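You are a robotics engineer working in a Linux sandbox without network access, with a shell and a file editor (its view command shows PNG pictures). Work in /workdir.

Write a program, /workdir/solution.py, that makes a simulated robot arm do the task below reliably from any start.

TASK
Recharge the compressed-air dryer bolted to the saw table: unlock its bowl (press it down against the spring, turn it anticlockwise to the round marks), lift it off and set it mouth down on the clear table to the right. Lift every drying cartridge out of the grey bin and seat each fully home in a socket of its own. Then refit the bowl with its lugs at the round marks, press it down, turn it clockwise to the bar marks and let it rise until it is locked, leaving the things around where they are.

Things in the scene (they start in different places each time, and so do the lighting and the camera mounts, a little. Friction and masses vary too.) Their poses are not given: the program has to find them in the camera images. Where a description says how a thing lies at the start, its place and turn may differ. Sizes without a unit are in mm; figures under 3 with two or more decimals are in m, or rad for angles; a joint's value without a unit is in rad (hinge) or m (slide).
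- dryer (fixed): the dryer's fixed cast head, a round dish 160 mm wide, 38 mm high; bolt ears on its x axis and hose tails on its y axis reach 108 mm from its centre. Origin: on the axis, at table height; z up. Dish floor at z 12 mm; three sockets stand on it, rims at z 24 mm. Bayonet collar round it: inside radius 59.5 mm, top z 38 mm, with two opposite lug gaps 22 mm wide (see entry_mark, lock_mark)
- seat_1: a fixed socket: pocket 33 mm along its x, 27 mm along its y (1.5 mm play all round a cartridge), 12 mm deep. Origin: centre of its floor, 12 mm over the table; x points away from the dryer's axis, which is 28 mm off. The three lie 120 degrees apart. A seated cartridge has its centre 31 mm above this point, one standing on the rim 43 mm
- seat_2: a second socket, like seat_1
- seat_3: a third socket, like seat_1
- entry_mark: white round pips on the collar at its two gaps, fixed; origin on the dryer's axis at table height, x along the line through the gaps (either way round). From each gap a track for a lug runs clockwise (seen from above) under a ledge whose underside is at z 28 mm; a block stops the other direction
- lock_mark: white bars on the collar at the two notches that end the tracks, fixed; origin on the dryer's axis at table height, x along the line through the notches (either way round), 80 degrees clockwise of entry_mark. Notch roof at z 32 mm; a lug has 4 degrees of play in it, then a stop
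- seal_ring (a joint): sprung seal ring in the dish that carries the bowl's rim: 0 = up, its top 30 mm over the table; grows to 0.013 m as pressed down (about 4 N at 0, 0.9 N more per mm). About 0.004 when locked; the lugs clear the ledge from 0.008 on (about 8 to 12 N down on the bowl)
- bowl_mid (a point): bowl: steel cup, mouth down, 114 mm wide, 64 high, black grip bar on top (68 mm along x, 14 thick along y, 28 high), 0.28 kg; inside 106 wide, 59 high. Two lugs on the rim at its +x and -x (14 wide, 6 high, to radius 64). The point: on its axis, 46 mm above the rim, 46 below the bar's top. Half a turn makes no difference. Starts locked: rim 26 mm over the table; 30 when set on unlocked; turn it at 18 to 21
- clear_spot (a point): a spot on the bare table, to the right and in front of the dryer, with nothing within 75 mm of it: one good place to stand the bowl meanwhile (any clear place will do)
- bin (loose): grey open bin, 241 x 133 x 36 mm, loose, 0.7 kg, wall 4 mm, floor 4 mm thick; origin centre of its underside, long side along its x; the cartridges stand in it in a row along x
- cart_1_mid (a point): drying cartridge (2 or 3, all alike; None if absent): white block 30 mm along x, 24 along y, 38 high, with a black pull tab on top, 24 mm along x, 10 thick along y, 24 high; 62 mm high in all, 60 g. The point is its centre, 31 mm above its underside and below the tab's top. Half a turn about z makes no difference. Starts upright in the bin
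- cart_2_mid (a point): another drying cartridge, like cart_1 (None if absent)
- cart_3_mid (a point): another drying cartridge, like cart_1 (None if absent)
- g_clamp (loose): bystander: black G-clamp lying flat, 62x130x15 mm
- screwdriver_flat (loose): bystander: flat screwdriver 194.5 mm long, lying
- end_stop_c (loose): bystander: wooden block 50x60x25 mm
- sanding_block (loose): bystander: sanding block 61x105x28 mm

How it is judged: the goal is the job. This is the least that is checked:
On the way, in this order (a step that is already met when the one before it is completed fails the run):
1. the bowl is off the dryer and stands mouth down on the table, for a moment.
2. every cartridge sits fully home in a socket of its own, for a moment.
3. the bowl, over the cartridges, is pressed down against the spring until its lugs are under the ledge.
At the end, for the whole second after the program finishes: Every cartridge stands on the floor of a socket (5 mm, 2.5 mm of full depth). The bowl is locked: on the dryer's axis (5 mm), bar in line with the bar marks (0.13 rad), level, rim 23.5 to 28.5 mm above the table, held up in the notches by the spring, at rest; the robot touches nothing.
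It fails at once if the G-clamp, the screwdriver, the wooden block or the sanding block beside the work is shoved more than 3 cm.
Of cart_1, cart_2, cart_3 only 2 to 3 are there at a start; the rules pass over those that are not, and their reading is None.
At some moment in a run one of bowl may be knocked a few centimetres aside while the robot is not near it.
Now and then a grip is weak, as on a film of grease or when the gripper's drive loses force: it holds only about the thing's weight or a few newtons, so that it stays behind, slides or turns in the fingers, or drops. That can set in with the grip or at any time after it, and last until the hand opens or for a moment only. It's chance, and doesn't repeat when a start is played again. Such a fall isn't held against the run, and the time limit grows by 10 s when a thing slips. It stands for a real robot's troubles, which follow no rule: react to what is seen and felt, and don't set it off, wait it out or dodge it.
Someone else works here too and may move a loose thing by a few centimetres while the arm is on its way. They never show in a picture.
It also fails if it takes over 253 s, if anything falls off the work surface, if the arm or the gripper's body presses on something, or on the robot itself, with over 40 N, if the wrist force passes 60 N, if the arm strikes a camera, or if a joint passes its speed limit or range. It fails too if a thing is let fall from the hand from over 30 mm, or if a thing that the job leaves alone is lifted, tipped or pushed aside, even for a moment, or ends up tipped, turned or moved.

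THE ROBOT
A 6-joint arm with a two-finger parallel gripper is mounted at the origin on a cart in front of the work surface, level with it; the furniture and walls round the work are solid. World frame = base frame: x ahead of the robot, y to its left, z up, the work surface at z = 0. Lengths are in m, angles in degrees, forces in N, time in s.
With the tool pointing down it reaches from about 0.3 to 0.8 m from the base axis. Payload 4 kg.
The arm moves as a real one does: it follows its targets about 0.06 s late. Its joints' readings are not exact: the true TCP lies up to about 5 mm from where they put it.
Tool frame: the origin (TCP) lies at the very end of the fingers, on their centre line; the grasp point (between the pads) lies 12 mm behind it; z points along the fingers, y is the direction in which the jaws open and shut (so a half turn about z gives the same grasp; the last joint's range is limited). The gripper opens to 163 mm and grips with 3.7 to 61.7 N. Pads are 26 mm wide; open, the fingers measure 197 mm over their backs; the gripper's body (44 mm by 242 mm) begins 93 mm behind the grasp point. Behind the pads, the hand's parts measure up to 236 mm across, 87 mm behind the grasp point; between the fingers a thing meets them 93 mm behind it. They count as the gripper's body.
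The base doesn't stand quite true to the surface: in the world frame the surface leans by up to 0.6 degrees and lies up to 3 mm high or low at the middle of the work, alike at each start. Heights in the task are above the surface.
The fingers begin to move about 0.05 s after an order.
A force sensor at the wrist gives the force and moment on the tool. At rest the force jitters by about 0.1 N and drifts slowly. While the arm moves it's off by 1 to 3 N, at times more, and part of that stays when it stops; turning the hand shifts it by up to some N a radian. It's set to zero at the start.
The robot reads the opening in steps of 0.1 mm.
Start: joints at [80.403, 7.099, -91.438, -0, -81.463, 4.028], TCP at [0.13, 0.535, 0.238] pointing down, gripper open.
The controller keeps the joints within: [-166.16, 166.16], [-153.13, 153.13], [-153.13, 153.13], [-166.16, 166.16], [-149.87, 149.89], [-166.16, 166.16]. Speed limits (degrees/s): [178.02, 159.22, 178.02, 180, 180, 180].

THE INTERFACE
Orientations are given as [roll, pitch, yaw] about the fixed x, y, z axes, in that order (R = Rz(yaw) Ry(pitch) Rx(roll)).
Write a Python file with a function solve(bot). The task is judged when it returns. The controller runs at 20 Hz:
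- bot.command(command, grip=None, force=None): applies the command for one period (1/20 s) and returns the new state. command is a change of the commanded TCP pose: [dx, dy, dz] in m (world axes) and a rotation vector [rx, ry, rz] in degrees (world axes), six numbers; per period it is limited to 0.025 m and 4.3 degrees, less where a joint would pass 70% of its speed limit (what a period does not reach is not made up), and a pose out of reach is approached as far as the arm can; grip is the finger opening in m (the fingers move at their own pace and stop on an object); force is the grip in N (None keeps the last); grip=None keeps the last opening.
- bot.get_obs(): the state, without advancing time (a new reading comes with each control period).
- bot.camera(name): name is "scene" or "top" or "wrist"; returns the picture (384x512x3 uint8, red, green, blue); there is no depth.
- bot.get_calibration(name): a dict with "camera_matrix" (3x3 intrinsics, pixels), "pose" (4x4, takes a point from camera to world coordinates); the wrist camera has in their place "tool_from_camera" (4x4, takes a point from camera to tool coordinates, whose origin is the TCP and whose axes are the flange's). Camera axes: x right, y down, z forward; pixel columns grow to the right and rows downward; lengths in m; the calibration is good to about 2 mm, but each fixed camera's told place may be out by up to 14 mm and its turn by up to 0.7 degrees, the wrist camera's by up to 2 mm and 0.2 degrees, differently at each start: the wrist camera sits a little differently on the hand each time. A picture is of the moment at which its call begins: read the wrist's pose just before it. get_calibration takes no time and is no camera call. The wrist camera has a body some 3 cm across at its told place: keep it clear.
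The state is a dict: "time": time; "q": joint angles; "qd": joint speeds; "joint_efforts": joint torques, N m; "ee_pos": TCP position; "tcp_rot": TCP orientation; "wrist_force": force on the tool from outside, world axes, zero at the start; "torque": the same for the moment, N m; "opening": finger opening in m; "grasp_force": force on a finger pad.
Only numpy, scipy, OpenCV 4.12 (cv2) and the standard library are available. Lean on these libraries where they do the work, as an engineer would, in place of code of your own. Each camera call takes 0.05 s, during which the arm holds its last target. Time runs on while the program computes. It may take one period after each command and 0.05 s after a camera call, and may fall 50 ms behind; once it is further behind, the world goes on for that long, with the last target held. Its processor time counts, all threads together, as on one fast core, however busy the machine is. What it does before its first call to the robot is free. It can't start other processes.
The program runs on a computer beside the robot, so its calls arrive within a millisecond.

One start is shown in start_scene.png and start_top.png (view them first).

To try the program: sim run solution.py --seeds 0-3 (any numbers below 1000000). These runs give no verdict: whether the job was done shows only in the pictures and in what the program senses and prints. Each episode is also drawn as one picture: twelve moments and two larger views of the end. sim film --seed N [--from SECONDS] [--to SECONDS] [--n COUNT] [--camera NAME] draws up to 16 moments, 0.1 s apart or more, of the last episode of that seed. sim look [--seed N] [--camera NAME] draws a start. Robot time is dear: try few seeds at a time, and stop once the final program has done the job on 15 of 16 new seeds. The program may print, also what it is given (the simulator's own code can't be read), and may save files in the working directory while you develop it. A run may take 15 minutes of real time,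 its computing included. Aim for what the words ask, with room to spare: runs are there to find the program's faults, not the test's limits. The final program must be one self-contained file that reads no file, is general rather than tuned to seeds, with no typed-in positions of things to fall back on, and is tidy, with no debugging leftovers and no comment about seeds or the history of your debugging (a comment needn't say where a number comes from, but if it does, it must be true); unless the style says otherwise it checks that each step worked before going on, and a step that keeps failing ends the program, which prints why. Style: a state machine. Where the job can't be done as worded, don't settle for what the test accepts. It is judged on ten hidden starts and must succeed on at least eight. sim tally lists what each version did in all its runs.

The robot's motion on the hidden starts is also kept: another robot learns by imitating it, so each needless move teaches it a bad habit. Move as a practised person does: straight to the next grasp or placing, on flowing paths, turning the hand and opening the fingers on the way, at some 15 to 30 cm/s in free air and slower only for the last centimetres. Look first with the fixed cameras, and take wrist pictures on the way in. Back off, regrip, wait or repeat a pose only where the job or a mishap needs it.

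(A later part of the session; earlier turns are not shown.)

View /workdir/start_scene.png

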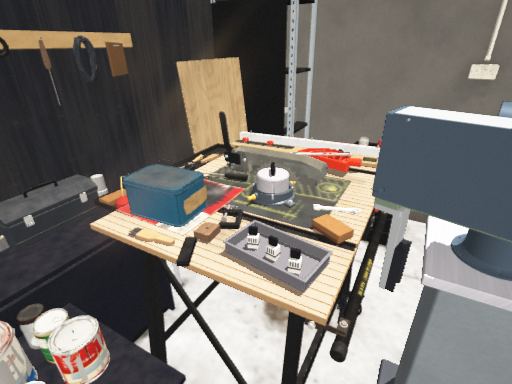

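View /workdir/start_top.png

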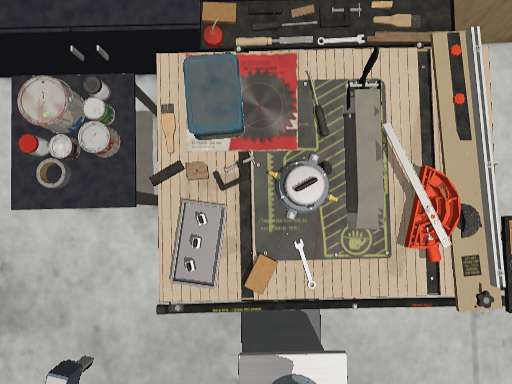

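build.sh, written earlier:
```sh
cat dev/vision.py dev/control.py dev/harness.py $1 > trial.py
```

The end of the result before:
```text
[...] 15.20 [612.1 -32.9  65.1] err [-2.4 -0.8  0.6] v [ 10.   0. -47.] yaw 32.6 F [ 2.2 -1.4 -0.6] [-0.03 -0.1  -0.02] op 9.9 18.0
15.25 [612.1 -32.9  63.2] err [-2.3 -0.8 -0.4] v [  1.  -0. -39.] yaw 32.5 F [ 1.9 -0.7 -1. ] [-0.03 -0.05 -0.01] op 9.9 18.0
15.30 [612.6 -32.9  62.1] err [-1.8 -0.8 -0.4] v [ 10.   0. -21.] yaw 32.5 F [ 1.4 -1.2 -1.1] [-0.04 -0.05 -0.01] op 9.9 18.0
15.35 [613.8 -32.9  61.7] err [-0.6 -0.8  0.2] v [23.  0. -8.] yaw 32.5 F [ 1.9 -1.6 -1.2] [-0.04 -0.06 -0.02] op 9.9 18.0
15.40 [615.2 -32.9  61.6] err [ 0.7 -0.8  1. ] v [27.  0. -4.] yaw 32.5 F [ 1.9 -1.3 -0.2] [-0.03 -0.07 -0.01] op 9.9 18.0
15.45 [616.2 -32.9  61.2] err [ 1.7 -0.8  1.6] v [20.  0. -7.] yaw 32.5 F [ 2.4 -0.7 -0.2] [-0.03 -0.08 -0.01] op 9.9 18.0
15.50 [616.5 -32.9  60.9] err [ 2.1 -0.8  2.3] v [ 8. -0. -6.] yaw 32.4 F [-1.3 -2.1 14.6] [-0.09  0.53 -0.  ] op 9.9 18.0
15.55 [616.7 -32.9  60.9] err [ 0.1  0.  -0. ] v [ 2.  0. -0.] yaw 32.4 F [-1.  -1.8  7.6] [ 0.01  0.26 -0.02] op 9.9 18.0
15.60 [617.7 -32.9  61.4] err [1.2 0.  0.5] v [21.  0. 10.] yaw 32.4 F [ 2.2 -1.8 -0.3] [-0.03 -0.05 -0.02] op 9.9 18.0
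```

```bash
cd /workdir; cat > dev/kin.py <<'E'
from dev.u import *
from scipy.optimize import least_squares
def fk(q,p):
    # p: d1,a1,a2,a3,d4,d6,lat,sign bits fixed
    d1,a1,a2,a3,d4,d6,lat,lat2,a5=p; q=np.radians(q)
    def T(ax,a,t): M=np.eye(4); M[:3,:3]=Rot.from_rotvec(np.array(ax)*a).as_matrix(); M[:3,3]=t; return M
    return T([0,0,1],q[0],[0,0,0])@T([0,SG[0],0],q[1],[a1,lat,d1])@T([0,SG[1],0],q[2],[0,0,a2])@T([0,0,SG[2]],q[3],[a3,0,0])@T([0,SG[3],0],q[4],[0,0,d4])@T([0,0,1],q[5],[a5,lat2,0])@T([0,0,1],np.pi,[0,0,d6])
SG=[1,-1,1,-1]
E
cat > m.py <<'E'
from dev.kin import *
import dev.kin as K
L=pickle.load(open('data/p2.pkl','rb'))['log']
S=L[::12]
def res(p):
    return np.concatenate([np.r_[(fk(o['q'],p)[:3,3]-o['ee_pos'])*1000] for _,o in S])
r=least_squares(res,[.2,0,.4,0,.4,.3,-.04,0,0]); print(r.x,np.abs(r.fun).max())
o=S[20][1]; print(Rot.from_matrix(fk(o['q'],r.x)[:3,:3]).as_euler('xyz',degrees=True),o['tcp_rot'],o['q'])
P=r.x
import matplotlib; matplotlib.use('Agg'); import matplotlib.pyplot as plt
q=L[0][1]['q'].copy(); Q=[]
for c,o in L:
    Tg=frame(c[:3],c[3])@FLIP
    def f(q): T=fk(q,P); return np.r_[T[:3,3]-Tg[:3,3],Rot.from_matrix(T[:3,:3]@Tg[:3,:3].T).as_rotvec()]
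    q=least_squares(f,q,method='lm').x; Q.append(q)
Q=np.array(Q); t=np.array([o['time'] for c,o in L]); qa=np.array([o['q'] for c,o in L]); tau=np.array([o['joint_efforts'] for c,o in L])
pickle.dump((t,Q,qa,tau,P),open('data/id.pkl','wb'))
fig,ax=plt.subplots(8,1,figsize=(20,18))
for i,j in enumerate((0,1,2,4)):
    ref=np.interp(t-.06,t,Q[:,j]); ax[2*i].plot(t,ref-qa[:,j],'.-'); ax[2*i].plot(t,np.gradient(ref,t)/100); ax[2*i].grid(); ax[2*i].set_title(f'j{j+1}'); ax[2*i+1].plot(t,tau[:,j]); ax[2*i+1].grid()
plt.tight_layout(); plt.savefig('v.png',dpi=95)
E
python3 m.py
```

```text
[ 0.2974  0.      0.362  -0.      0.5095  0.3425  0.0154 -0.054   0.    ] 3.7470027081099033e-13
[179.7496   0.3212  13.1312] [179.7496   0.3212  13.1312] [ -0.5556  19.6015 -93.6527  -0.3468 -66.999  -13.5513]
Traceback (most recent call last):
  File "/workdir/m.py", line 10, in <module>
    import matplotlib; matplotlib.use('Agg'); import matplotlib.pyplot as plt
    ^^^^^^^^^^^^^^^^^
ModuleNotFoundError: No module named 'matplotlib'
```

```bash
cd /workdir; cat >> dev/u.py <<'E'
def plot(panels,name='v.png',W=1900,H=230):
    out=[]
    for title,t,ys in panels:
        im=np.full((H,W,3),255,np.uint8); lo=min(np.min(y) for y in ys); hi=max(np.max(y) for y in ys)+1e-9
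        X=lambda x:50+(x-t[0])/(t[-1]-t[0])*(W-60); Y=lambda y:H-10-(y-lo)/(hi-lo)*(H-20)
        for k in range(int(t[0])+1,int(t[-1])+1): cv2.line(im,(int(X(k)),0),(int(X(k)),H),(225,225,225)); cv2.putText(im,str(k),(int(X(k)),H-2),0,.4,(0,0,0))
        cv2.line(im,(0,int(Y(0))),(W,int(Y(0))),(150,150,150))
        for y,c in zip(ys,[(0,0,255),(255,0,0),(0,150,0),(200,0,200)]): cv2.polylines(im,[np.c_[X(t),Y(np.array(y))].astype(np.int32)],False,c,1,cv2.LINE_AA)
        cv2.putText(im,'%.3g %s'%(hi,title),(0,14),0,.5,(0,0,0)); cv2.putText(im,'%.3g'%lo,(0,H-8),0,.5,(0,0,0)); cv2.line(im,(0,H-1),(W,H-1),(0,0,0)); out.append(im)
    save(name,np.vstack(out))
E
python3 - <<'E'
s=open('m.py').read()
s=s.replace("import matplotlib; matplotlib.use('Agg'); import matplotlib.pyplot as plt\n","")
s=s[:s.index('fig,ax')]+'''pn=[]
for j in (0,1,2,4):
    ref=np.interp(t-.06,t,Q[:,j]); pn+=[(f'j{j+1} err(blue) vel/100(red)',t,[ref-qa[:,j],np.gradient(ref,t)/100]),('tau',t,[tau[:,j]])]
plot(pn)
'''
open('m.py','w').write(s)
E
python3 m.py
```

View /workdir/v.png

```text
[ 0.2974  0.      0.362  -0.      0.5095  0.3425  0.0154 -0.054   0.    ] 3.7470027081099033e-13
[179.7496   0.3212  13.1312] [179.7496   0.3212  13.1312] [ -0.5556  19.6015 -93.6527  -0.3468 -66.999  -13.5513]
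```

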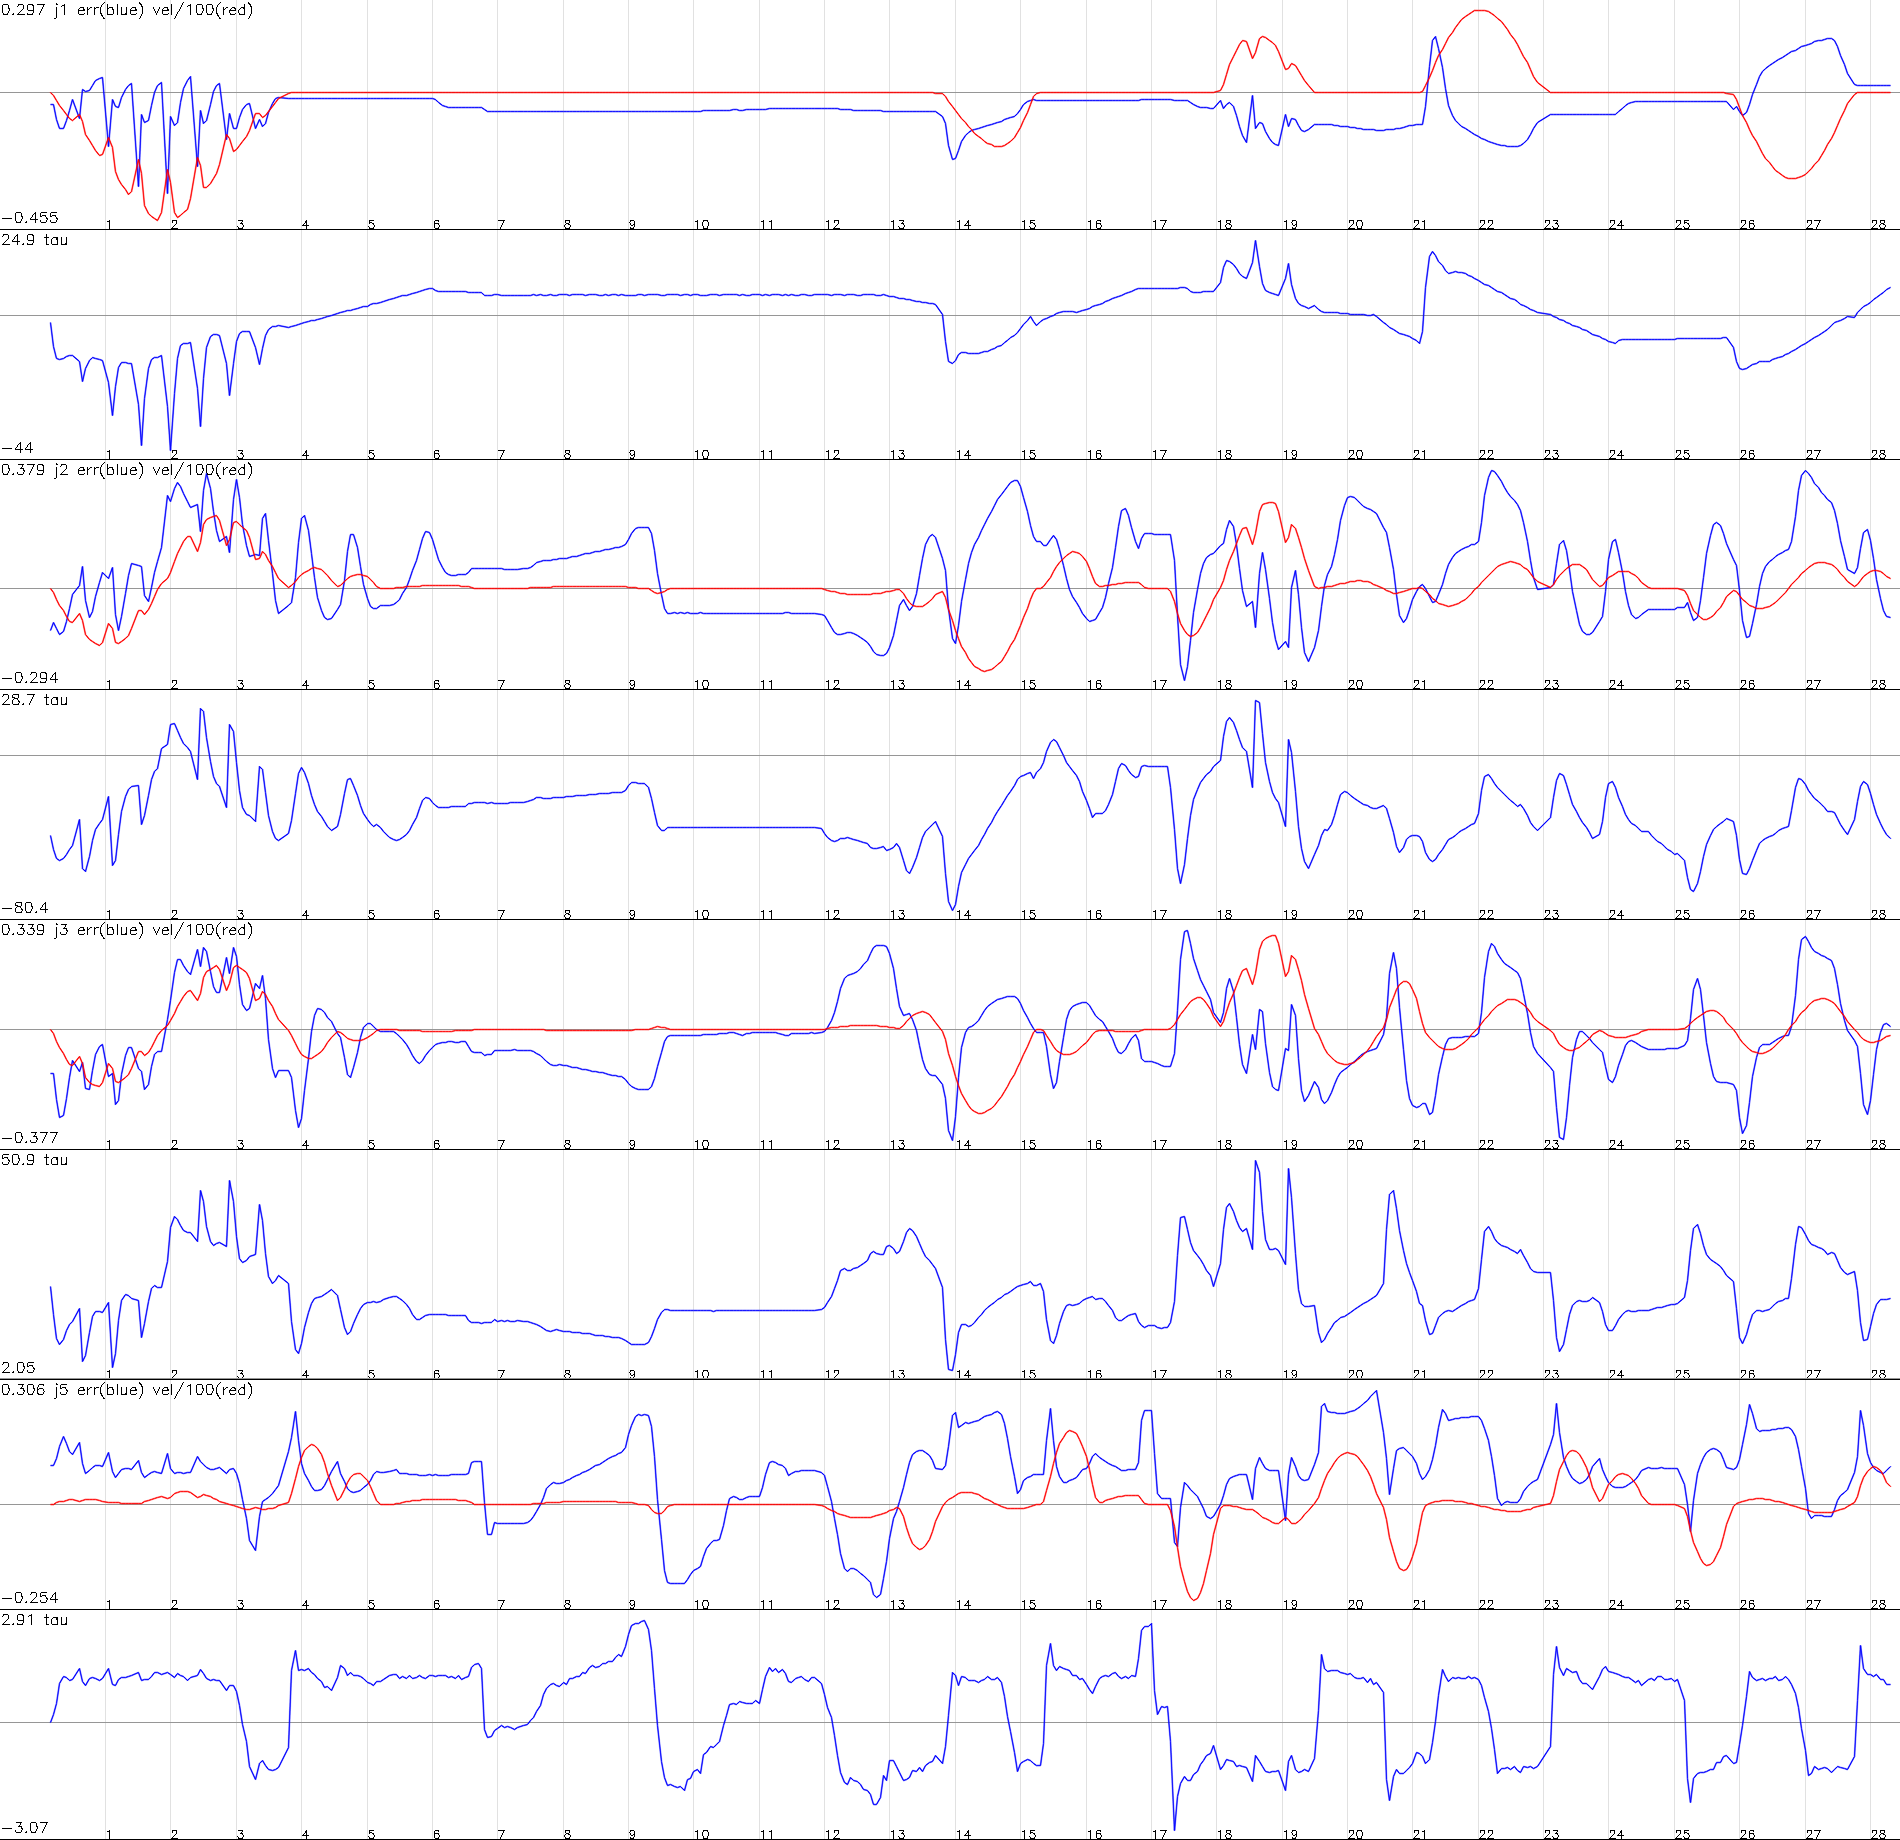

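```bash
cd /workdir; python3 - <<'EOF'
s=open('dev/control.py').read()
s=s.replace("0.07 * self.acceleration","0.09 * self.acceleration")
s=s.replace("self.up = Follower(self.pose[2, 3], CRUISE, 0.8)","self.up = Follower(self.pose[2, 3], CRUISE, 0.65)")
s=s.replace('''        self.pushes = deque(maxlen=5)
''','''        self.loads = deque(maxlen=5)
''').replace('''        self.pushes.append(self.push)
''','''        self.loads.append([*state["torque"], self.push])
''')
s=s.replace('''        self.give = None              # while set: the unloaded moment; the hand yields sideways
''','''        self.yielding = False         # whether the hand gives way to sideways forces
        self.unloaded = np.zeros(4)   # the moment and upward force just before the last touch
''')
a=s.index("        before = self.set_point()\n        if self.give"); b=s.index("        for _ in range(2 + lead")
s=s[:a]+'''        if self.yielding:
            moment = self.state["torque"] - self.unloaded[:3]
            sideways = np.array([-moment[1], moment[0]]) / SENSOR_LEVER
            self.across.goal = self.across.goal + capped(sideways - capped(sideways, 2.5), 8.0) * 0.04 * MM
        elif self.across.remaining() < 0.8 * MM:
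            miss = self.across.goal - self.pose[:2, 3]
            outward = self.pose[:2, 3] / length(self.pose[:2, 3])
            radial = outward * (miss @ outward)
            sideways = miss - radial - capped(miss - radial, 0.2 * MM)
            self.trim[:2] = capped(self.trim[:2] + 0.08 * radial + 0.45 * sideways, 3 * MM)
        elif length(self.across.velocity) > 0.04:
            self.trim *= 0.7
'''+s[b:]
a=s.index("    def lower("); b=s.index("    def close(")
s=s[:a]+'''    def lower(self, limit, slow_from, creep, touch=3.0, narrow=None):
        """Go down to the limit, creeping from slow_from on; returns the height of a touch, or None.

        narrow: a height that is passed only when the hand is well on its line.
        """
        felt, waited = [], 0
        self.unloaded = np.median(self.loads, axis=0)
        while self.height > limit + 0.5 * MM:
            self.up.goal[0] = limit - 6 * MM
            self.up.speed = min(0.11, np.sqrt(creep ** 2 + 0.4 * max(self.up.position[0] - slow_from, 0)))
            if narrow and narrow < self.height < narrow + 4 * MM and waited < 25:
                if gap(self.across.goal, self.pose[:3, 3]) > 0.9 * MM:
                    self.up.speed, waited = 0.004, waited + 1
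            before = self.height
            self.step()
            creeping, push = self.height < slow_from + 2 * MM, self.push - self.unloaded[3]
            felt = felt + [(before + self.height) / 2] if push > (touch if creeping else 6.0) else []
            if len(felt) > 1 or push > touch + 5.0 or self.up.remaining() < 0.1 * MM:
                self.up.stop_at(self.height)
                return felt[0] if felt else self.height
            if not creeping and not felt:
                self.unloaded = np.median(self.loads, axis=0)
        self.up.stop_at(self.height - 0.5 * MM)
        return None

'''+s[b:]
s=s.replace("self.held_width, self.jaws, self.give = None, opening, None","self.held_width, self.jaws, self.yielding = None, opening, False")
s=s.replace("start + 5 * MM, opening - MM","start + 6 * MM, opening - MM")
s=s.replace('''        if not arm.lower(lid - 5 * MM, lid + 3 * MM, 0.02, touch=2.5):
            raise Mishap("the fingertips didn't feel the bowl")
        table = arm.height + 1.5 * MM - CUP_HEIGHT - RIM_LOCKED
''','''        touched = arm.lower(lid - 5 * MM, lid + 2 * MM, 0.02, touch=2.5)
        if not touched:
            raise Mishap("the fingertips didn't feel the bowl")
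        table = touched - CUP_HEIGHT - RIM_LOCKED
''')
a=s.index("    def press_and_turn("); b=s.index("    def unlock(")
s=s[:a]+'''    def press_and_turn(self, yaw):
        """Press the held bowl down until its lugs are under the ledge and turn it there."""
        arm, low = self.arm, self.rim_height(RIM_TURNING)
        arm.yielding = True
        arm.up.goal[0], arm.up.speed = low - 6 * MM, 0.025
        while arm.height > low + 1.0 * MM:
            arm.step()
            if arm.push - arm.unloaded[3] > 20 or arm.up.remaining() < 0.1 * MM:
                raise Mishap("the bowl doesn't go down")
        arm.up.stop_at(low - 1.5 * MM)
        arm.turn.goal[0] = nearest_turn(yaw, arm.turn.position[0] + (-40 if self.recharged else 40))
        for _ in range(50):
            arm.up.goal[0] -= 0.2 * (arm.height - low - np.clip(arm.height - low, -0.6 * MM, 0.6 * MM))
            arm.step()
            if abs(arm.state["torque"][2] - arm.unloaded[2]) > 2.0 or arm.opening > BAR_WIDTH + 3 * MM:
                break
            if abs(nearest_turn(yaw_of(arm.pose), yaw) - yaw) < 1.2:
                return
        raise Mishap("the bowl doesn't turn")

'''+s[b:]
s=s.replace("arm.give = None","arm.yielding = False")
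s=s.replace("self.rim_height(COLLAR_TOP + 2 * MM), 0.015, touch=5.0)","self.rim_height(COLLAR_TOP + 4 * MM), 0.017, 5.0, self.rim_height(COLLAR_TOP + MM))")
s=s.replace("self.rim_height(SOCKET_RIM + 2 * MM), 0.02)","self.rim_height(SOCKET_RIM + 6 * MM), 0.02, 3.0, self.rim_height(SOCKET_RIM + 1.5 * MM))")
s=s.replace("arm.lower(grasp, grasp, 0.04, touch=6.0)","arm.lower(grasp + MM, grasp + 2 * MM, 0.03, touch=6.0)")
open('dev/control.py','w').write(s)
EOF
cat > pl.py <<'E'
import sys
from dev.u import *
d=pickle.load(open(f'data/run_{sys.argv[1]}.pkl','rb')); L=d['log']
if len(sys.argv)>2: L=[l for l in L if float(sys.argv[2])<=l[1]['time']<=float(sys.argv[3])]
t=np.array([l[1]['time'] for l in L]); p=np.array([l[1]['ee_pos'] for l in L])*1000; sp=np.array([l[0][:3,3] for l in L])*1000
F=np.array([l[1]['wrist_force'] for l in L]); M=np.array([l[1]['torque'] for l in L]); v=np.gradient(p,t,axis=0)
plot([('z',t,[p[:,2]]),('speed,vz,yawrate',t,[np.linalg.norm(v,axis=1),v[:,2],np.gradient(np.unwrap([l[1]['tcp_rot'][2] for l in L],period=360),t)]),('err x,y',t,list(np.clip(p-sp,-3,3).T[:2])),('F',t,list(F.T)),('M',t,list(M.T)),('open,gf',t,[np.clip([l[1]['opening']*1000 for l in L],0,50),[l[1]['grasp_force'] for l in L]])])
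E
sh build.sh; sim run trial.py --seeds 0; cat data/run_5522.txt; python3 pl.py 5522
```

View /workdir/v.png

```text
seed 0: ran (27.02 s, 0.07 s of it while the program computed)
  peaks (forces smoothed over 0.04 s; joint_speed as a share of its limit): {'wrist_N': 24.35, 'joint_speed': 0.41}
  printed:
    key 5522
    23.9 s, seat_cartridge: the hand ran into something
    Done: 1 cartridges seated, bowl locked.
seed 0 drawn, picture: /workdir/pics/film_6_0.png
1 run
 0.17 #0 survey 0.89 [597.1 -47.5  26. ] y112.3 2 [ 0.4111 -0.1405  0.    ] 0.1
 2.83 #1 bowl 0.93 [591.1 -46.8  22.8] y113.4 d[-5.9  0.7 -3.2] 1.0 
 2.83 #1 marks 0.82 [591.4 -46.6  -3.2] y12.9 d[0.3 0.2 0. ] -0.5 
 3.38 #2 bowl 0.95 [590.9 -47.1  22.1] y113.4 d[-0.3 -0.3 -0.7] 0.1 
 3.38 #2 marks 0.80 [591.3 -47.1  -3.9] y13.0 d[0.4 0.  0. ] -0.4 
 4.33 #2 table -0.0033 -0.0039
 7.47 #3 held 0.75 [  0.9   0.  -64. ] y0.0 d[ 0.9  0.  -0. ] 0.0 
 9.32 #3 parked 1.00 [ 404.8 -140.4   -4.2] y13.0 4.5504
 9.57 #4 choose 0.95 [471.5 298.5  -0. ] y6.9 [0.73, 0.64]
 9.62 #4 sockets 0.68 [591.3 -49.2  -3.3] y33.0 20.0 [0.68, 0.39, 0.31, 0.24, 0.24, 0.23, 0.23, 0.22, 0.22, 0.21, 0.21, 0.2]
11.32 #5 cartridge 0.80 [391.1 292.7  -1.2] y37.1 d[-5.9 -3.5 -1.9] -7.9 
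11.88 #6 cartridge 0.88 [391.7 292.3  -1.4] y36.7 d[ 0.6 -0.3 -0.2] -0.4 
14.53 #7 held 0.92 [  0.1   0.  -43.4] y0.0 d[0.3 0.  0. ] 0.0 
14.53 #7 sockets 0.83 [591.3 -46.3  -3.4] y33.0 d[ 0.   0.8 -0. ] 0.0 
14.53 #7 dryer 0.85 [591.3 -46.4  -3.3] y12.9 d[ 0.   0.8 -0. ] -0.0 
15.07 #8 held 0.81 [  0.1   0.  -43.4] y0.0 d[0.1 0.  0. ] 0.0 
15.07 #8 sockets 0.92 [591.4 -46.8  -3.3] y32.5 d[ 0.  -0.4 -0. ] -0.4 
15.07 #8 dryer 0.84 [591.2 -47.   -3.3] y13.0 d[-0.1 -0.6  0. ] 0.1 
16.73 #8 seat 0.0507 -0.0018 [-0.0001 -0.0006] [ 0.9096 -0.8601  8.0836] [-0.3148  0.032  -0.0214]
17.18 #9 seated 0.97 [613.5 -33.1   4. ] y32.6 d[-1.3 -1.2 -4.7] 0.0 
17.27 #10 choose 0.98 [471.5 298.5  -0. ] y6.9 [0.64, 0.47]
18.43 #11 cartridge 0.84 [522.9 308.5  -1. ] y17.0 d[-11.6  19.6  -1.7] 2.0 
19.07 #12 cartridge 0.88 [524.  307.7  -1. ] y17.0 d[ 1.1 -0.7  0. ] -0.0 
21.57 #13 held 0.89 [  0.1   0.  -43. ] y0.0 d[0.4 0.  0. ] 0.0 
21.57 #13 dryer 0.86 [591.5 -46.6  -3.4] y12.9 d[ 0.3  0.4 -0. ] -0.0 
22.12 #14 held 0.92 [  0.2   0.  -43. ] y0.0 d[0. 0. 0.] 0.0 
22.12 #14 dryer 0.87 [591.3 -47.   -3.3] y13.0 d[-0.2 -0.3 -0. ] 0.1 
23.82 #14 seat 0.0498 -0.0022 [ 0.0001 -0.001 ] [ 2.0274 -5.0182 15.6125] [-0.2055  0.3342 -0.0393]
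*** 23.9 s, seat_cartridge: the hand ran into something
*** Done: 1 cartridges seated, bowl locked.
```

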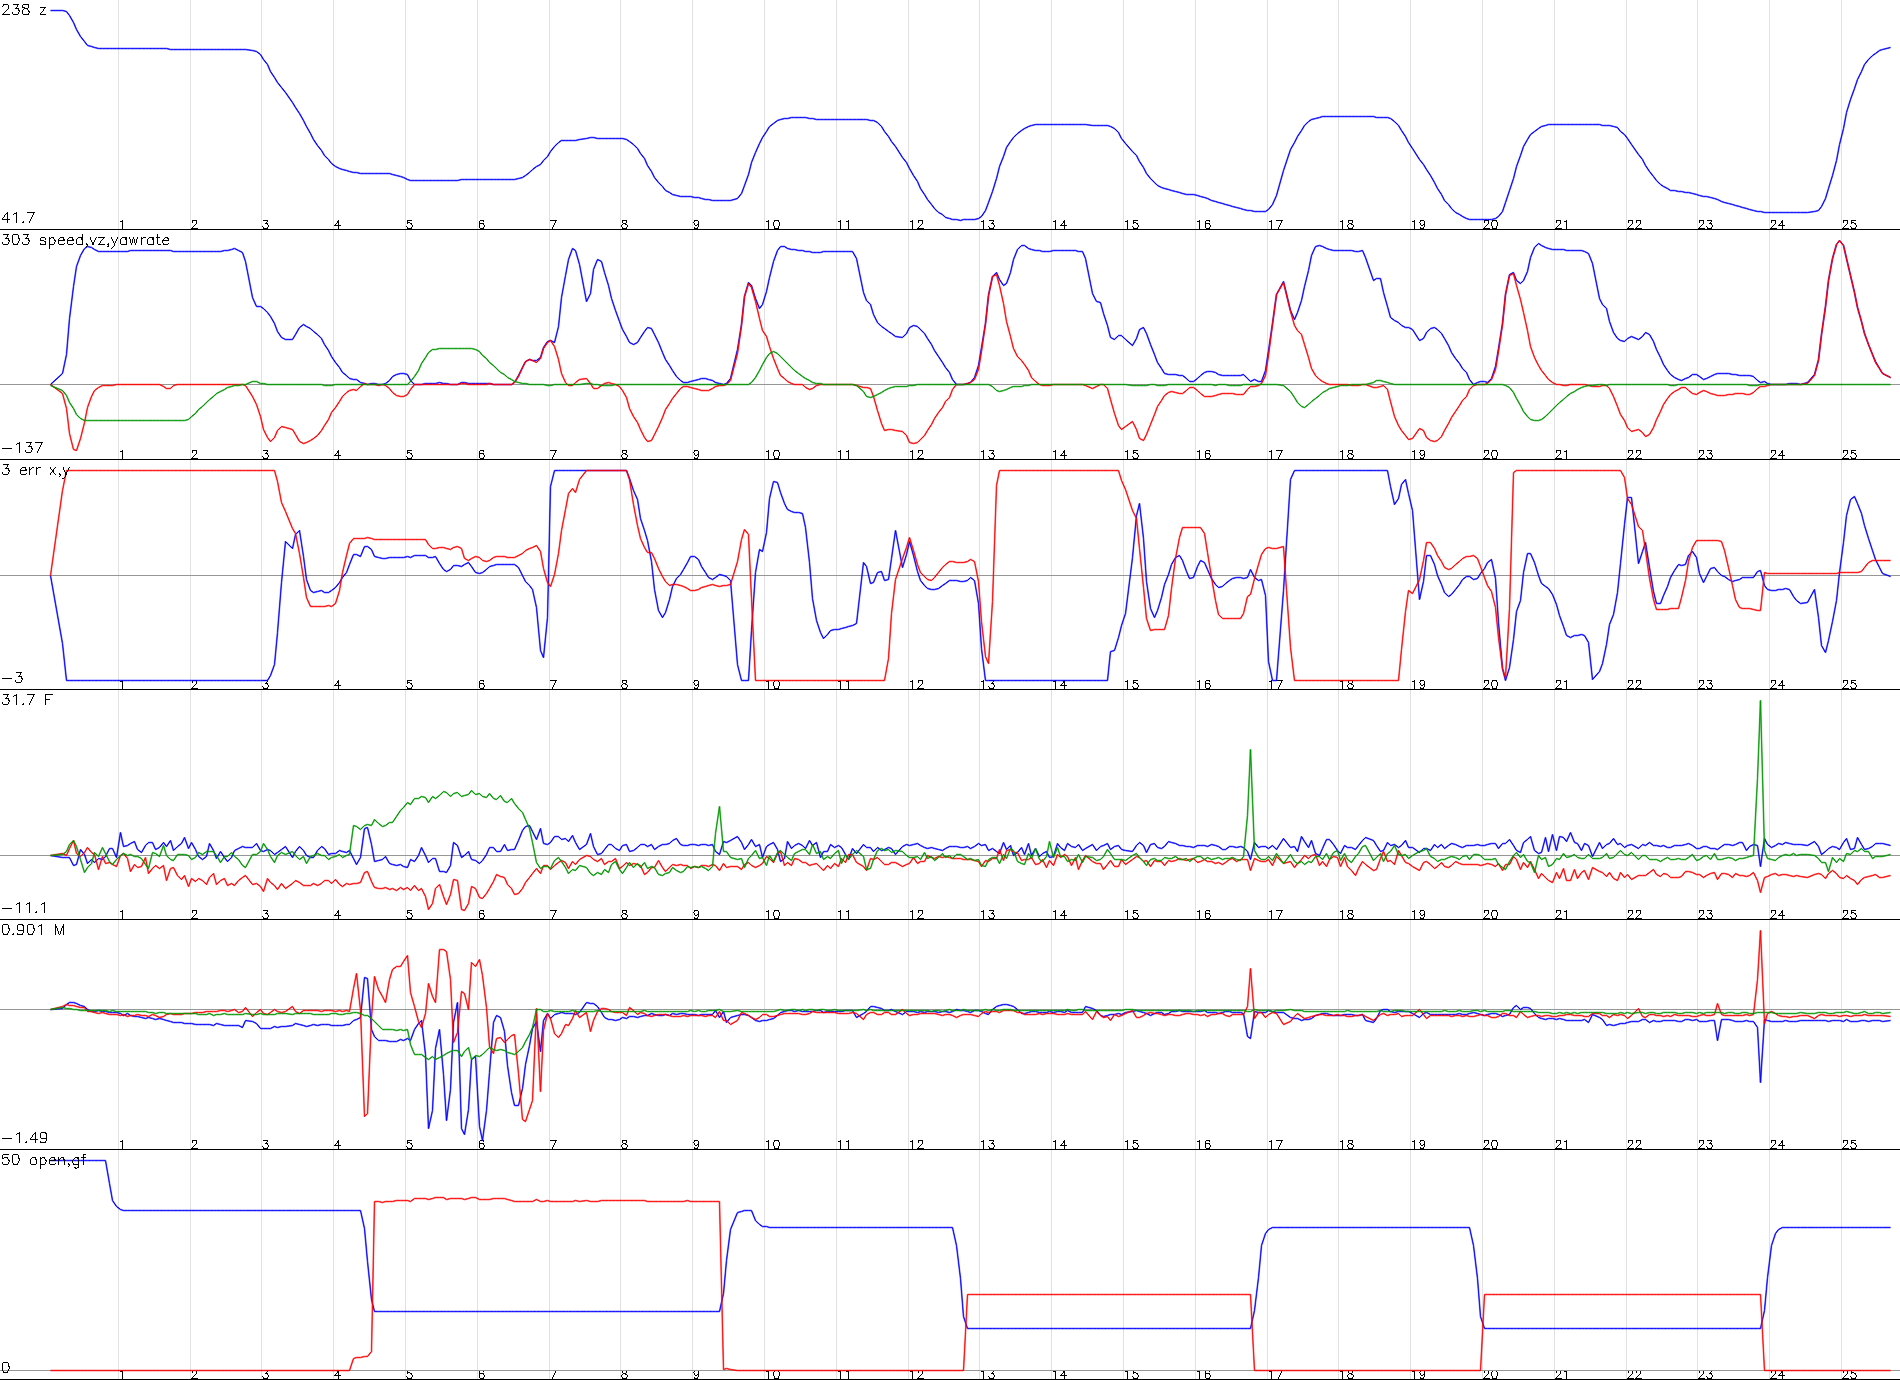

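```bash
cd /workdir; cat > dev/j1.py <<'E'
import numpy as np
class J:
    def __init__(s,p,q0): s.p=p; s.q=q0; s.v=0.; s.I=0.; s.r=q0; s.f=q0; s.fv=0.
    def run(s,target,n=1):
        kp,kd,ki,imax,fc,b,M,tau,ff=s.p; dt=.005; r0=s.r
        for i in range(10):
            r=r0+(target-r0)*(i+1)/10
            fv=(r-s.f)/tau; s.f+=fv*dt
            e=s.f-s.q; s.I=max(-imax,min(imax,s.I+ki*e*dt))
            u=kp*e+kd*ff*fv+s.I
            v=(M*s.v+u*dt); v=np.sign(v)*max(abs(v)-fc*dt,0)/(M+(kd+b)*dt)
            s.v=v; s.q+=v*dt
        s.r=target; s.tau=u-kd*s.v
        return s.q
E
cat > m.py <<'E'
from dev.u import *
from dev.j1 import J
from scipy.optimize import least_squares
t,Q,qa,tau,P=pickle.load(open('data/id.pkl','rb'))
def sim(x):
    p=np.exp(x[:9]); j=J(p,qa[0,0]); out=[];T=[]
    for k in range(len(t)):
        if k and t[k]-t[k-1]>.07: j.run(j.r)
        out.append(j.run(Q[k,0]+x[9])); T.append(j.tau)
    return np.array(out),np.array(T)
def res(x):
    q,T=sim(x); return np.r_[(q-qa[:,0])*10,(T-tau[:,0])/10]
best=None
for kd in (3,8):
    r=least_squares(res,np.r_[np.log([50,kd,100,6,7,.1,.15,.035,.9]),.04],loss='soft_l1',f_scale=.2,max_nfev=40,diff_step=1e-3)
    print(np.exp(r.x[:9]),r.x[9],r.cost)
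    if best is None or r.cost<best.cost: best=r
q,T=sim(best.x); ref=np.interp(t-.06,t,Q[:,0]); plot([('err',t,[ref-qa[:,0],ref-q]),('tau',t,[tau[:,0],T])],H=400)
pickle.dump(np.exp(best.x[:9]),open('data/j1.pkl','wb'))
E
python3 m.py
cat > m2.py <<'E'
from dev.u import *
d=pickle.load(open('data/run_5522.pkl','rb')); P=d['pics']; off=d['shift']
def cart(p):
    return [Part(block((p[3], p[6], 24+p[2]), (0, 0, 50-p[2]/2), p[0]), -1),Part(block((p[4], p[5], 38), (0, 0, 19), p[1]), 1)]
items=[(5,frame((.3911,.2927,.0006),37)),(6,frame((.3917,.2923,.0006),37)),(11,frame((.523,.3085,.001),17)),(12,frame((.524,.3077,.001),17)),(9,frame((.6148,-.032,.0087),33))]
views=[mkview(P[i],off) for i,_ in items]; S=(30,30,.2,.05,.05,20)
def cost(p,verbose=False):
    sh=cart(p); c=0
    for v,(i,po) in zip(views,items):
        m=fit([v],sh,po,S,(4,2,2)); e=outline(v,sh,m.pose); r=np.nan_to_num(find_edges(v,e,m.pose,2),nan=2); c+=np.mean(np.log1p((r/.4)**2))
        if verbose: print('   ',show(m),'| free',show(fit([v],sh,m.pose,(30,30,10,.05,.05,20)))); out.append(draw(v,sh,m.pose,7,45))
    return c/len(views)
p=np.array([3,3,1,24,30,24,10.]); steps=[.3,.3,1,.2,.2,.2,.1]; best=cost(p); print(best)
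for sc in (2,1,1,.5,.5):
    for i in range(len(p)):
        for sg in (1,-1):
            while True:
                q=p.copy(); q[i]+=sg*sc*steps[i]; c=cost(q)
                if c<best-1e-4: best,p=c,q
                else: break
out=[];print(p,best); cost(p,True); save('v2.png',grid(out,3))
E
python3 m2.py
```

View /workdir/v.png

View /workdir/v2.png

```text
[ 61.994    4.1587 149.2119   9.2368   7.0854   0.1417   0.1546   0.0587   0.9016] 0.05978315603522596 24.11364667377487
[ 60.0556   4.6695 133.1048   7.9546   7.0458   0.1158   0.1658   0.0578   0.9091] 0.06042960566929834 24.638738946686644
1.0110990961627127
[ 3.6  3.   1.  24.  29.2 23.6  9.9] 0.5962714496494719
    0.84 [391.4 292.5   0.6] yaw 37.1 tilt [-0.  0.] | free 0.83 [391.3 292.6  -0.1] yaw 37.2 tilt [-0.  0.]
    0.87 [392.1 292.6   0.6] yaw 36.9 tilt [0. 0.] | free 0.88 [391.8 292.4  -0.6] yaw 37.0 tilt [0. 0.]
    0.84 [523.7 307.9   1. ] yaw 17.4 tilt [ 0. -0.] | free 0.84 [523.8 307.8   1.2] yaw 17.4 tilt [ 0. -0.]
    0.88 [524.4 307.8   1. ] yaw 17.2 tilt [0. 0.] | free 0.89 [524.6 307.9   1.4] yaw 17.1 tilt [0. 0.]
    0.92 [615.1 -32.2   8.7] yaw 32.8 tilt [0. 0.] | free 0.97 [614.5 -32.5   7.1] yaw 32.7 tilt [0. 0.]
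```

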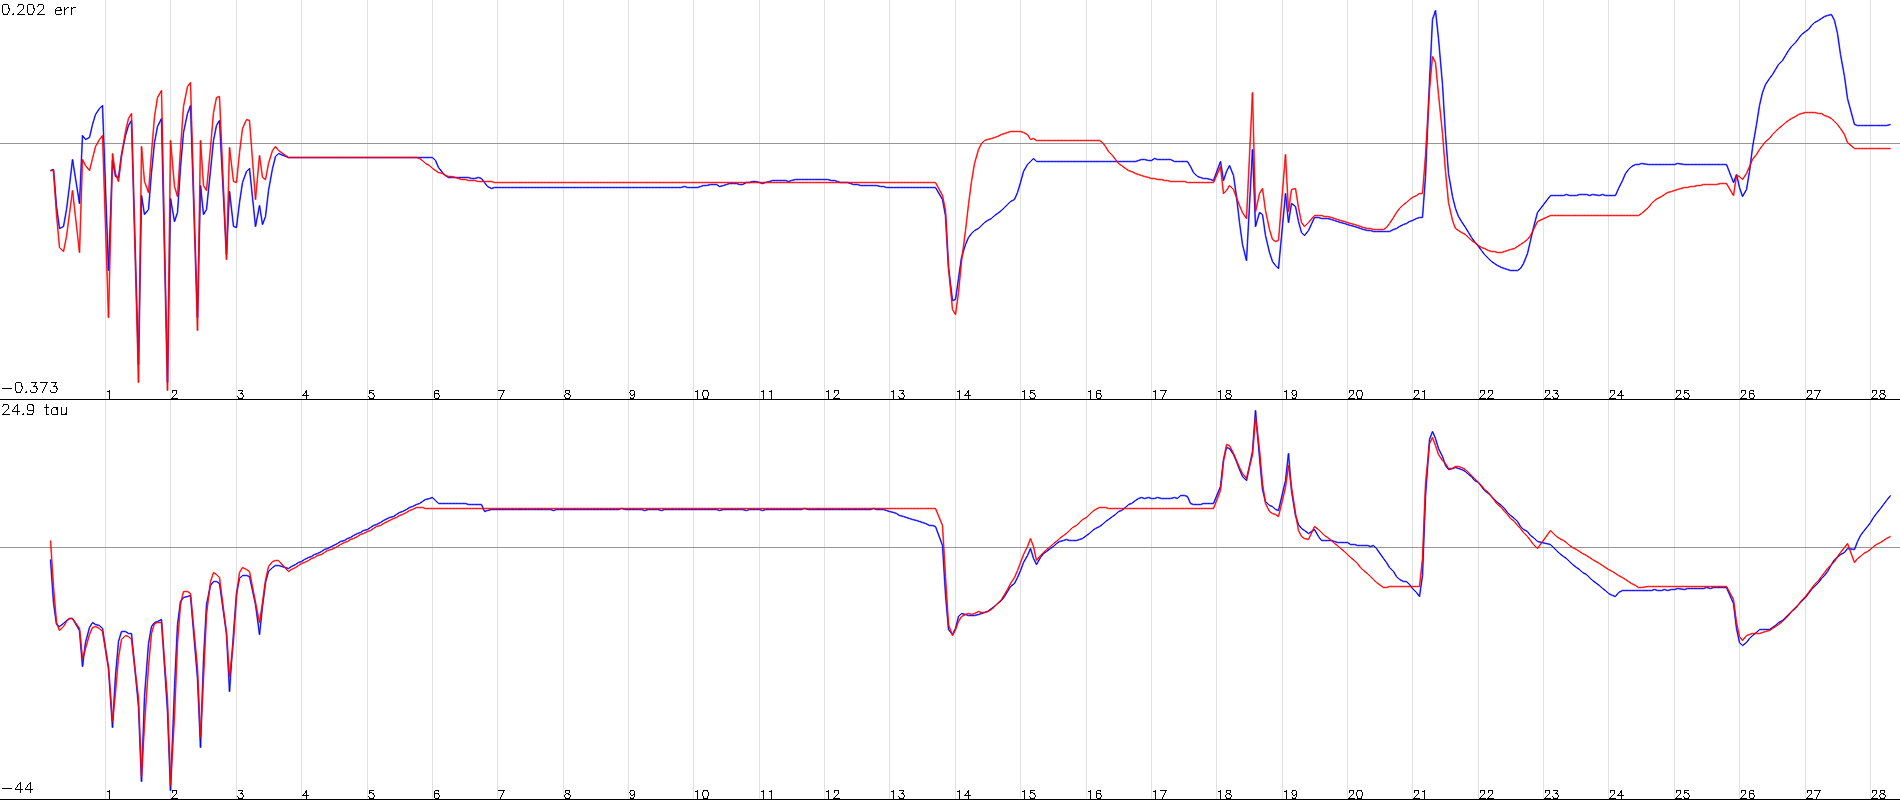

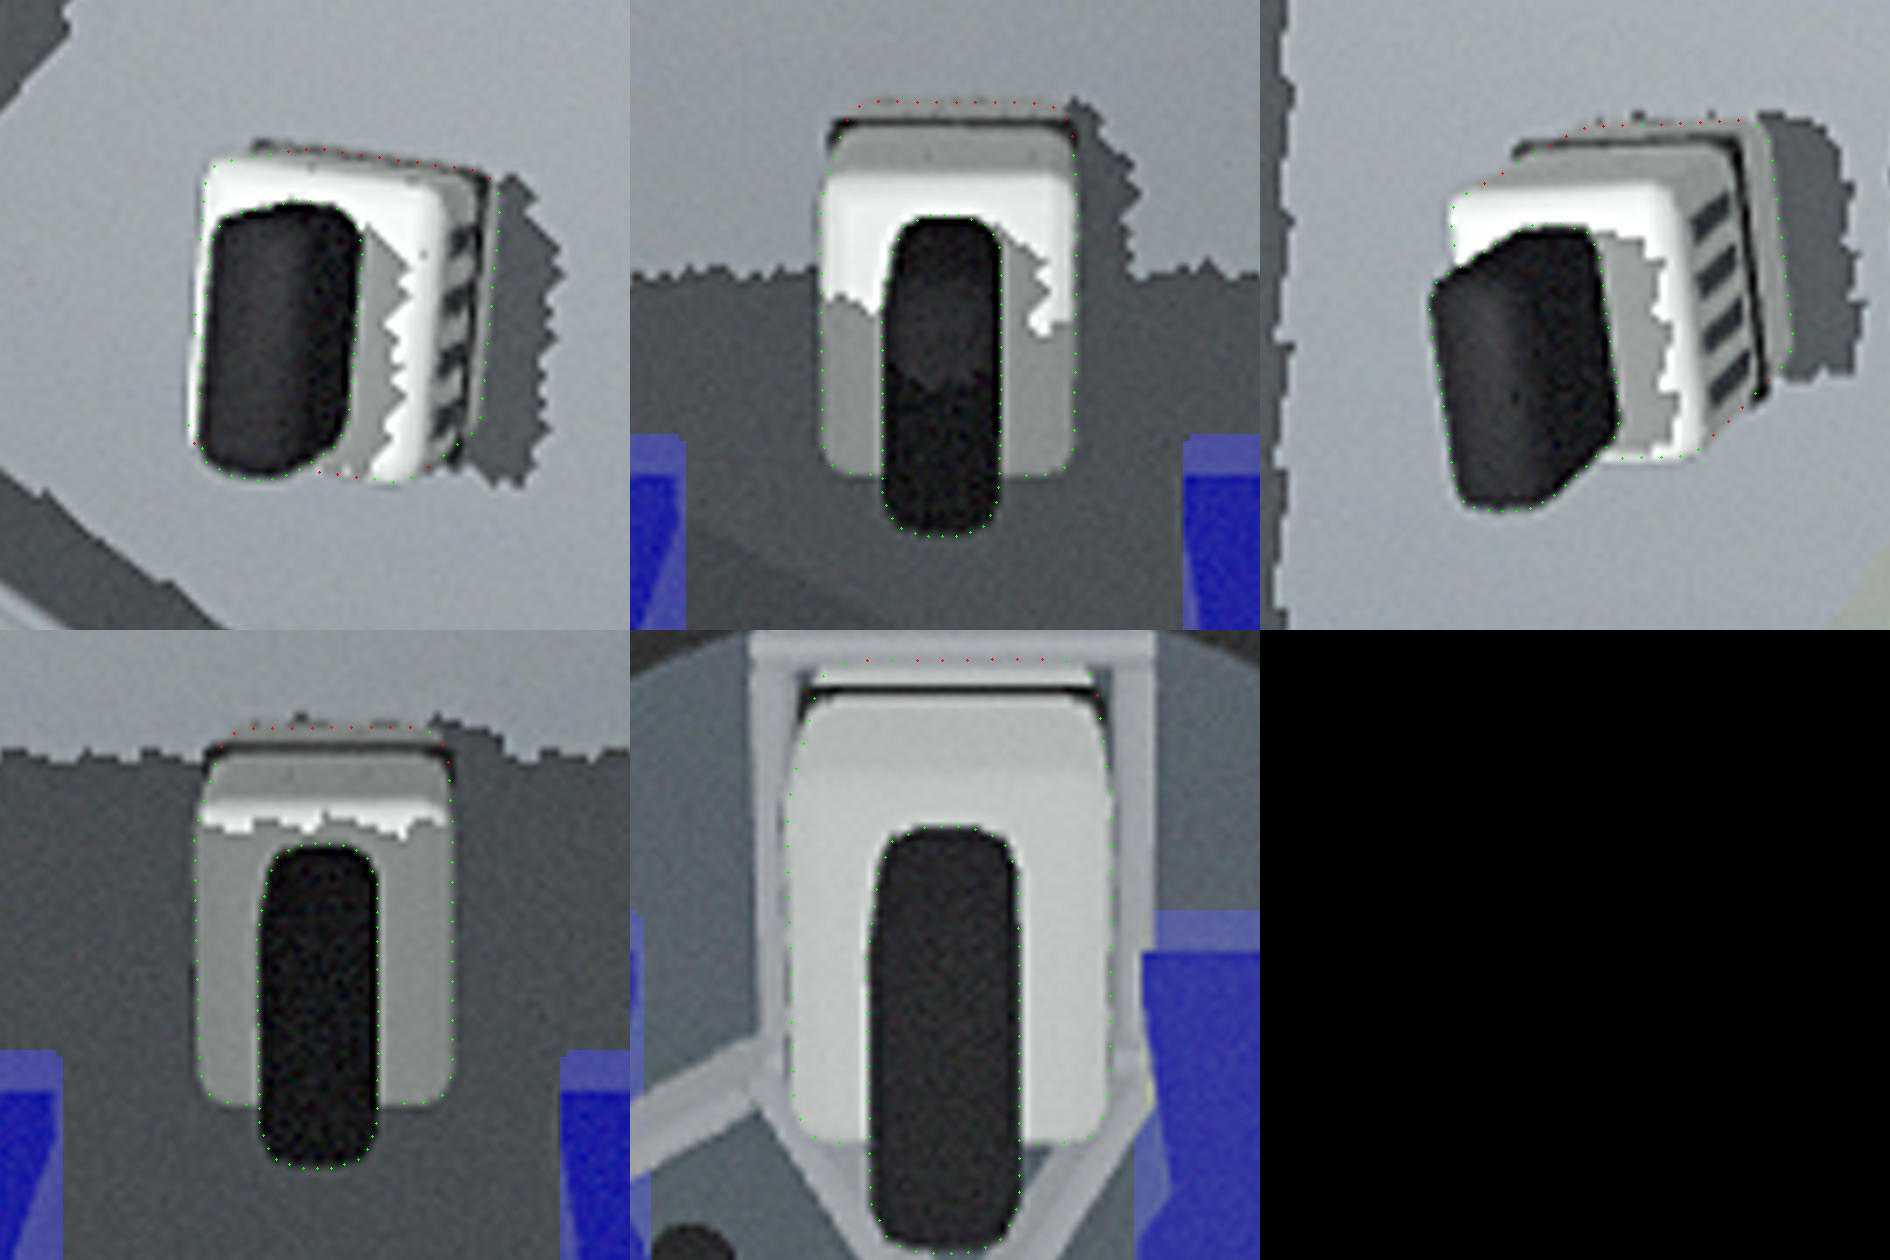

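```bash
cd /workdir; cat > m.py <<'E'
from dev.u import *
from dev.j1 import J
p0=pickle.load(open('data/j1.pkl','rb'))
src=open('dev/control.py').read(); exec(src[:src.index('class Arm')])
def trial(k,lam,gi,rng,acc=.6,bias=.0007):
    p=p0*np.exp(rng.normal(0,.12,9)*[1,1,1,1,1,1,1,0,0]); R=rng.uniform(.5,.63); c=np.degrees(1)/R
    j=J(p,0.); f=Follower(0.,.28,acc); f.goal[0]=rng.choice([-1,1,1])*rng.uniform(.15,.3); tr=I=0; y=0; n=None; out=[]
    for s in range(90):
        if f.remaining()<.0008: m=f.goal[0]-y; tr=lam*tr+k*m; I+=gi*m
        f.advance(.025); f.advance(.025)
        y=j.run((f.position[0]+tr+I+bias)*c)/c
        if n is None and f.remaining()<.003: n=s; f.goal[0]+=rng.normal(0,.0005)
        if n is not None and n+12<=s<=n+32: out.append(y-f.goal[0])
    return out
for k,lam,gi in [(0,0,0),(.45,1,0),(.1,1,0),(.5,.5,0),(.8,.5,0),(1,0,0),(1.5,0,0),(1.5,.3,0),(2,0,0),(.5,.7,0),(1,0,.05),(1.5,0,.05),(1,.3,.1),(2,0,.1)]:
    r=[]
    for bias in (0,.0007):
        rng=np.random.default_rng(0); e=np.array([trial(k,lam,gi,rng,bias=bias) for _ in range(40)])*1000; r+=[e.std()*0+np.sqrt((e**2).mean()),np.percentile(abs(e),97)]
    print(k,lam,gi,np.round(r,2))
from dev.kin import fk
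P=pickle.load(open('data/id.pkl','rb'))[4]
print(fk([80.403,7.099,-91.438,0,-81.463,4.028],P)[:3,3]*1000, pickle.load(open('data/start_0.pkl','rb'))['obs']['ee_pos']*1000)
E
python3 m.py
```

```text
0 0 0 [0.07 0.21 0.7  0.91]
0.45 1 0 [0.58 0.95 0.62 0.93]
0.1 1 0 [0.12 0.22 0.42 0.64]
0.5 0.5 0 [0.23 0.36 0.45 0.64]
0.8 0.5 0 [0.23 0.51 0.42 0.67]
1 0 0 [0.26 0.44 0.46 0.64]
1.5 0 0 [0.22 0.48 0.41 0.66]
1.5 0.3 0 [0.14 0.33 0.33 0.52]
2 0 0 [0.15 0.35 0.35 0.55]
0.5 0.7 0 [0.25 0.47 0.42 0.64]
1 0 0.05 [0.24 0.46 0.39 0.63]
1.5 0 0.05 [0.17 0.43 0.31 0.61]
1 0.3 0.1 [0.17 0.45 0.25 0.6 ]
2 0 0.1 [0.1  0.22 0.19 0.44]
[129.5456 534.5138 238.4948] [129.4459 534.0143 237.6684]
```

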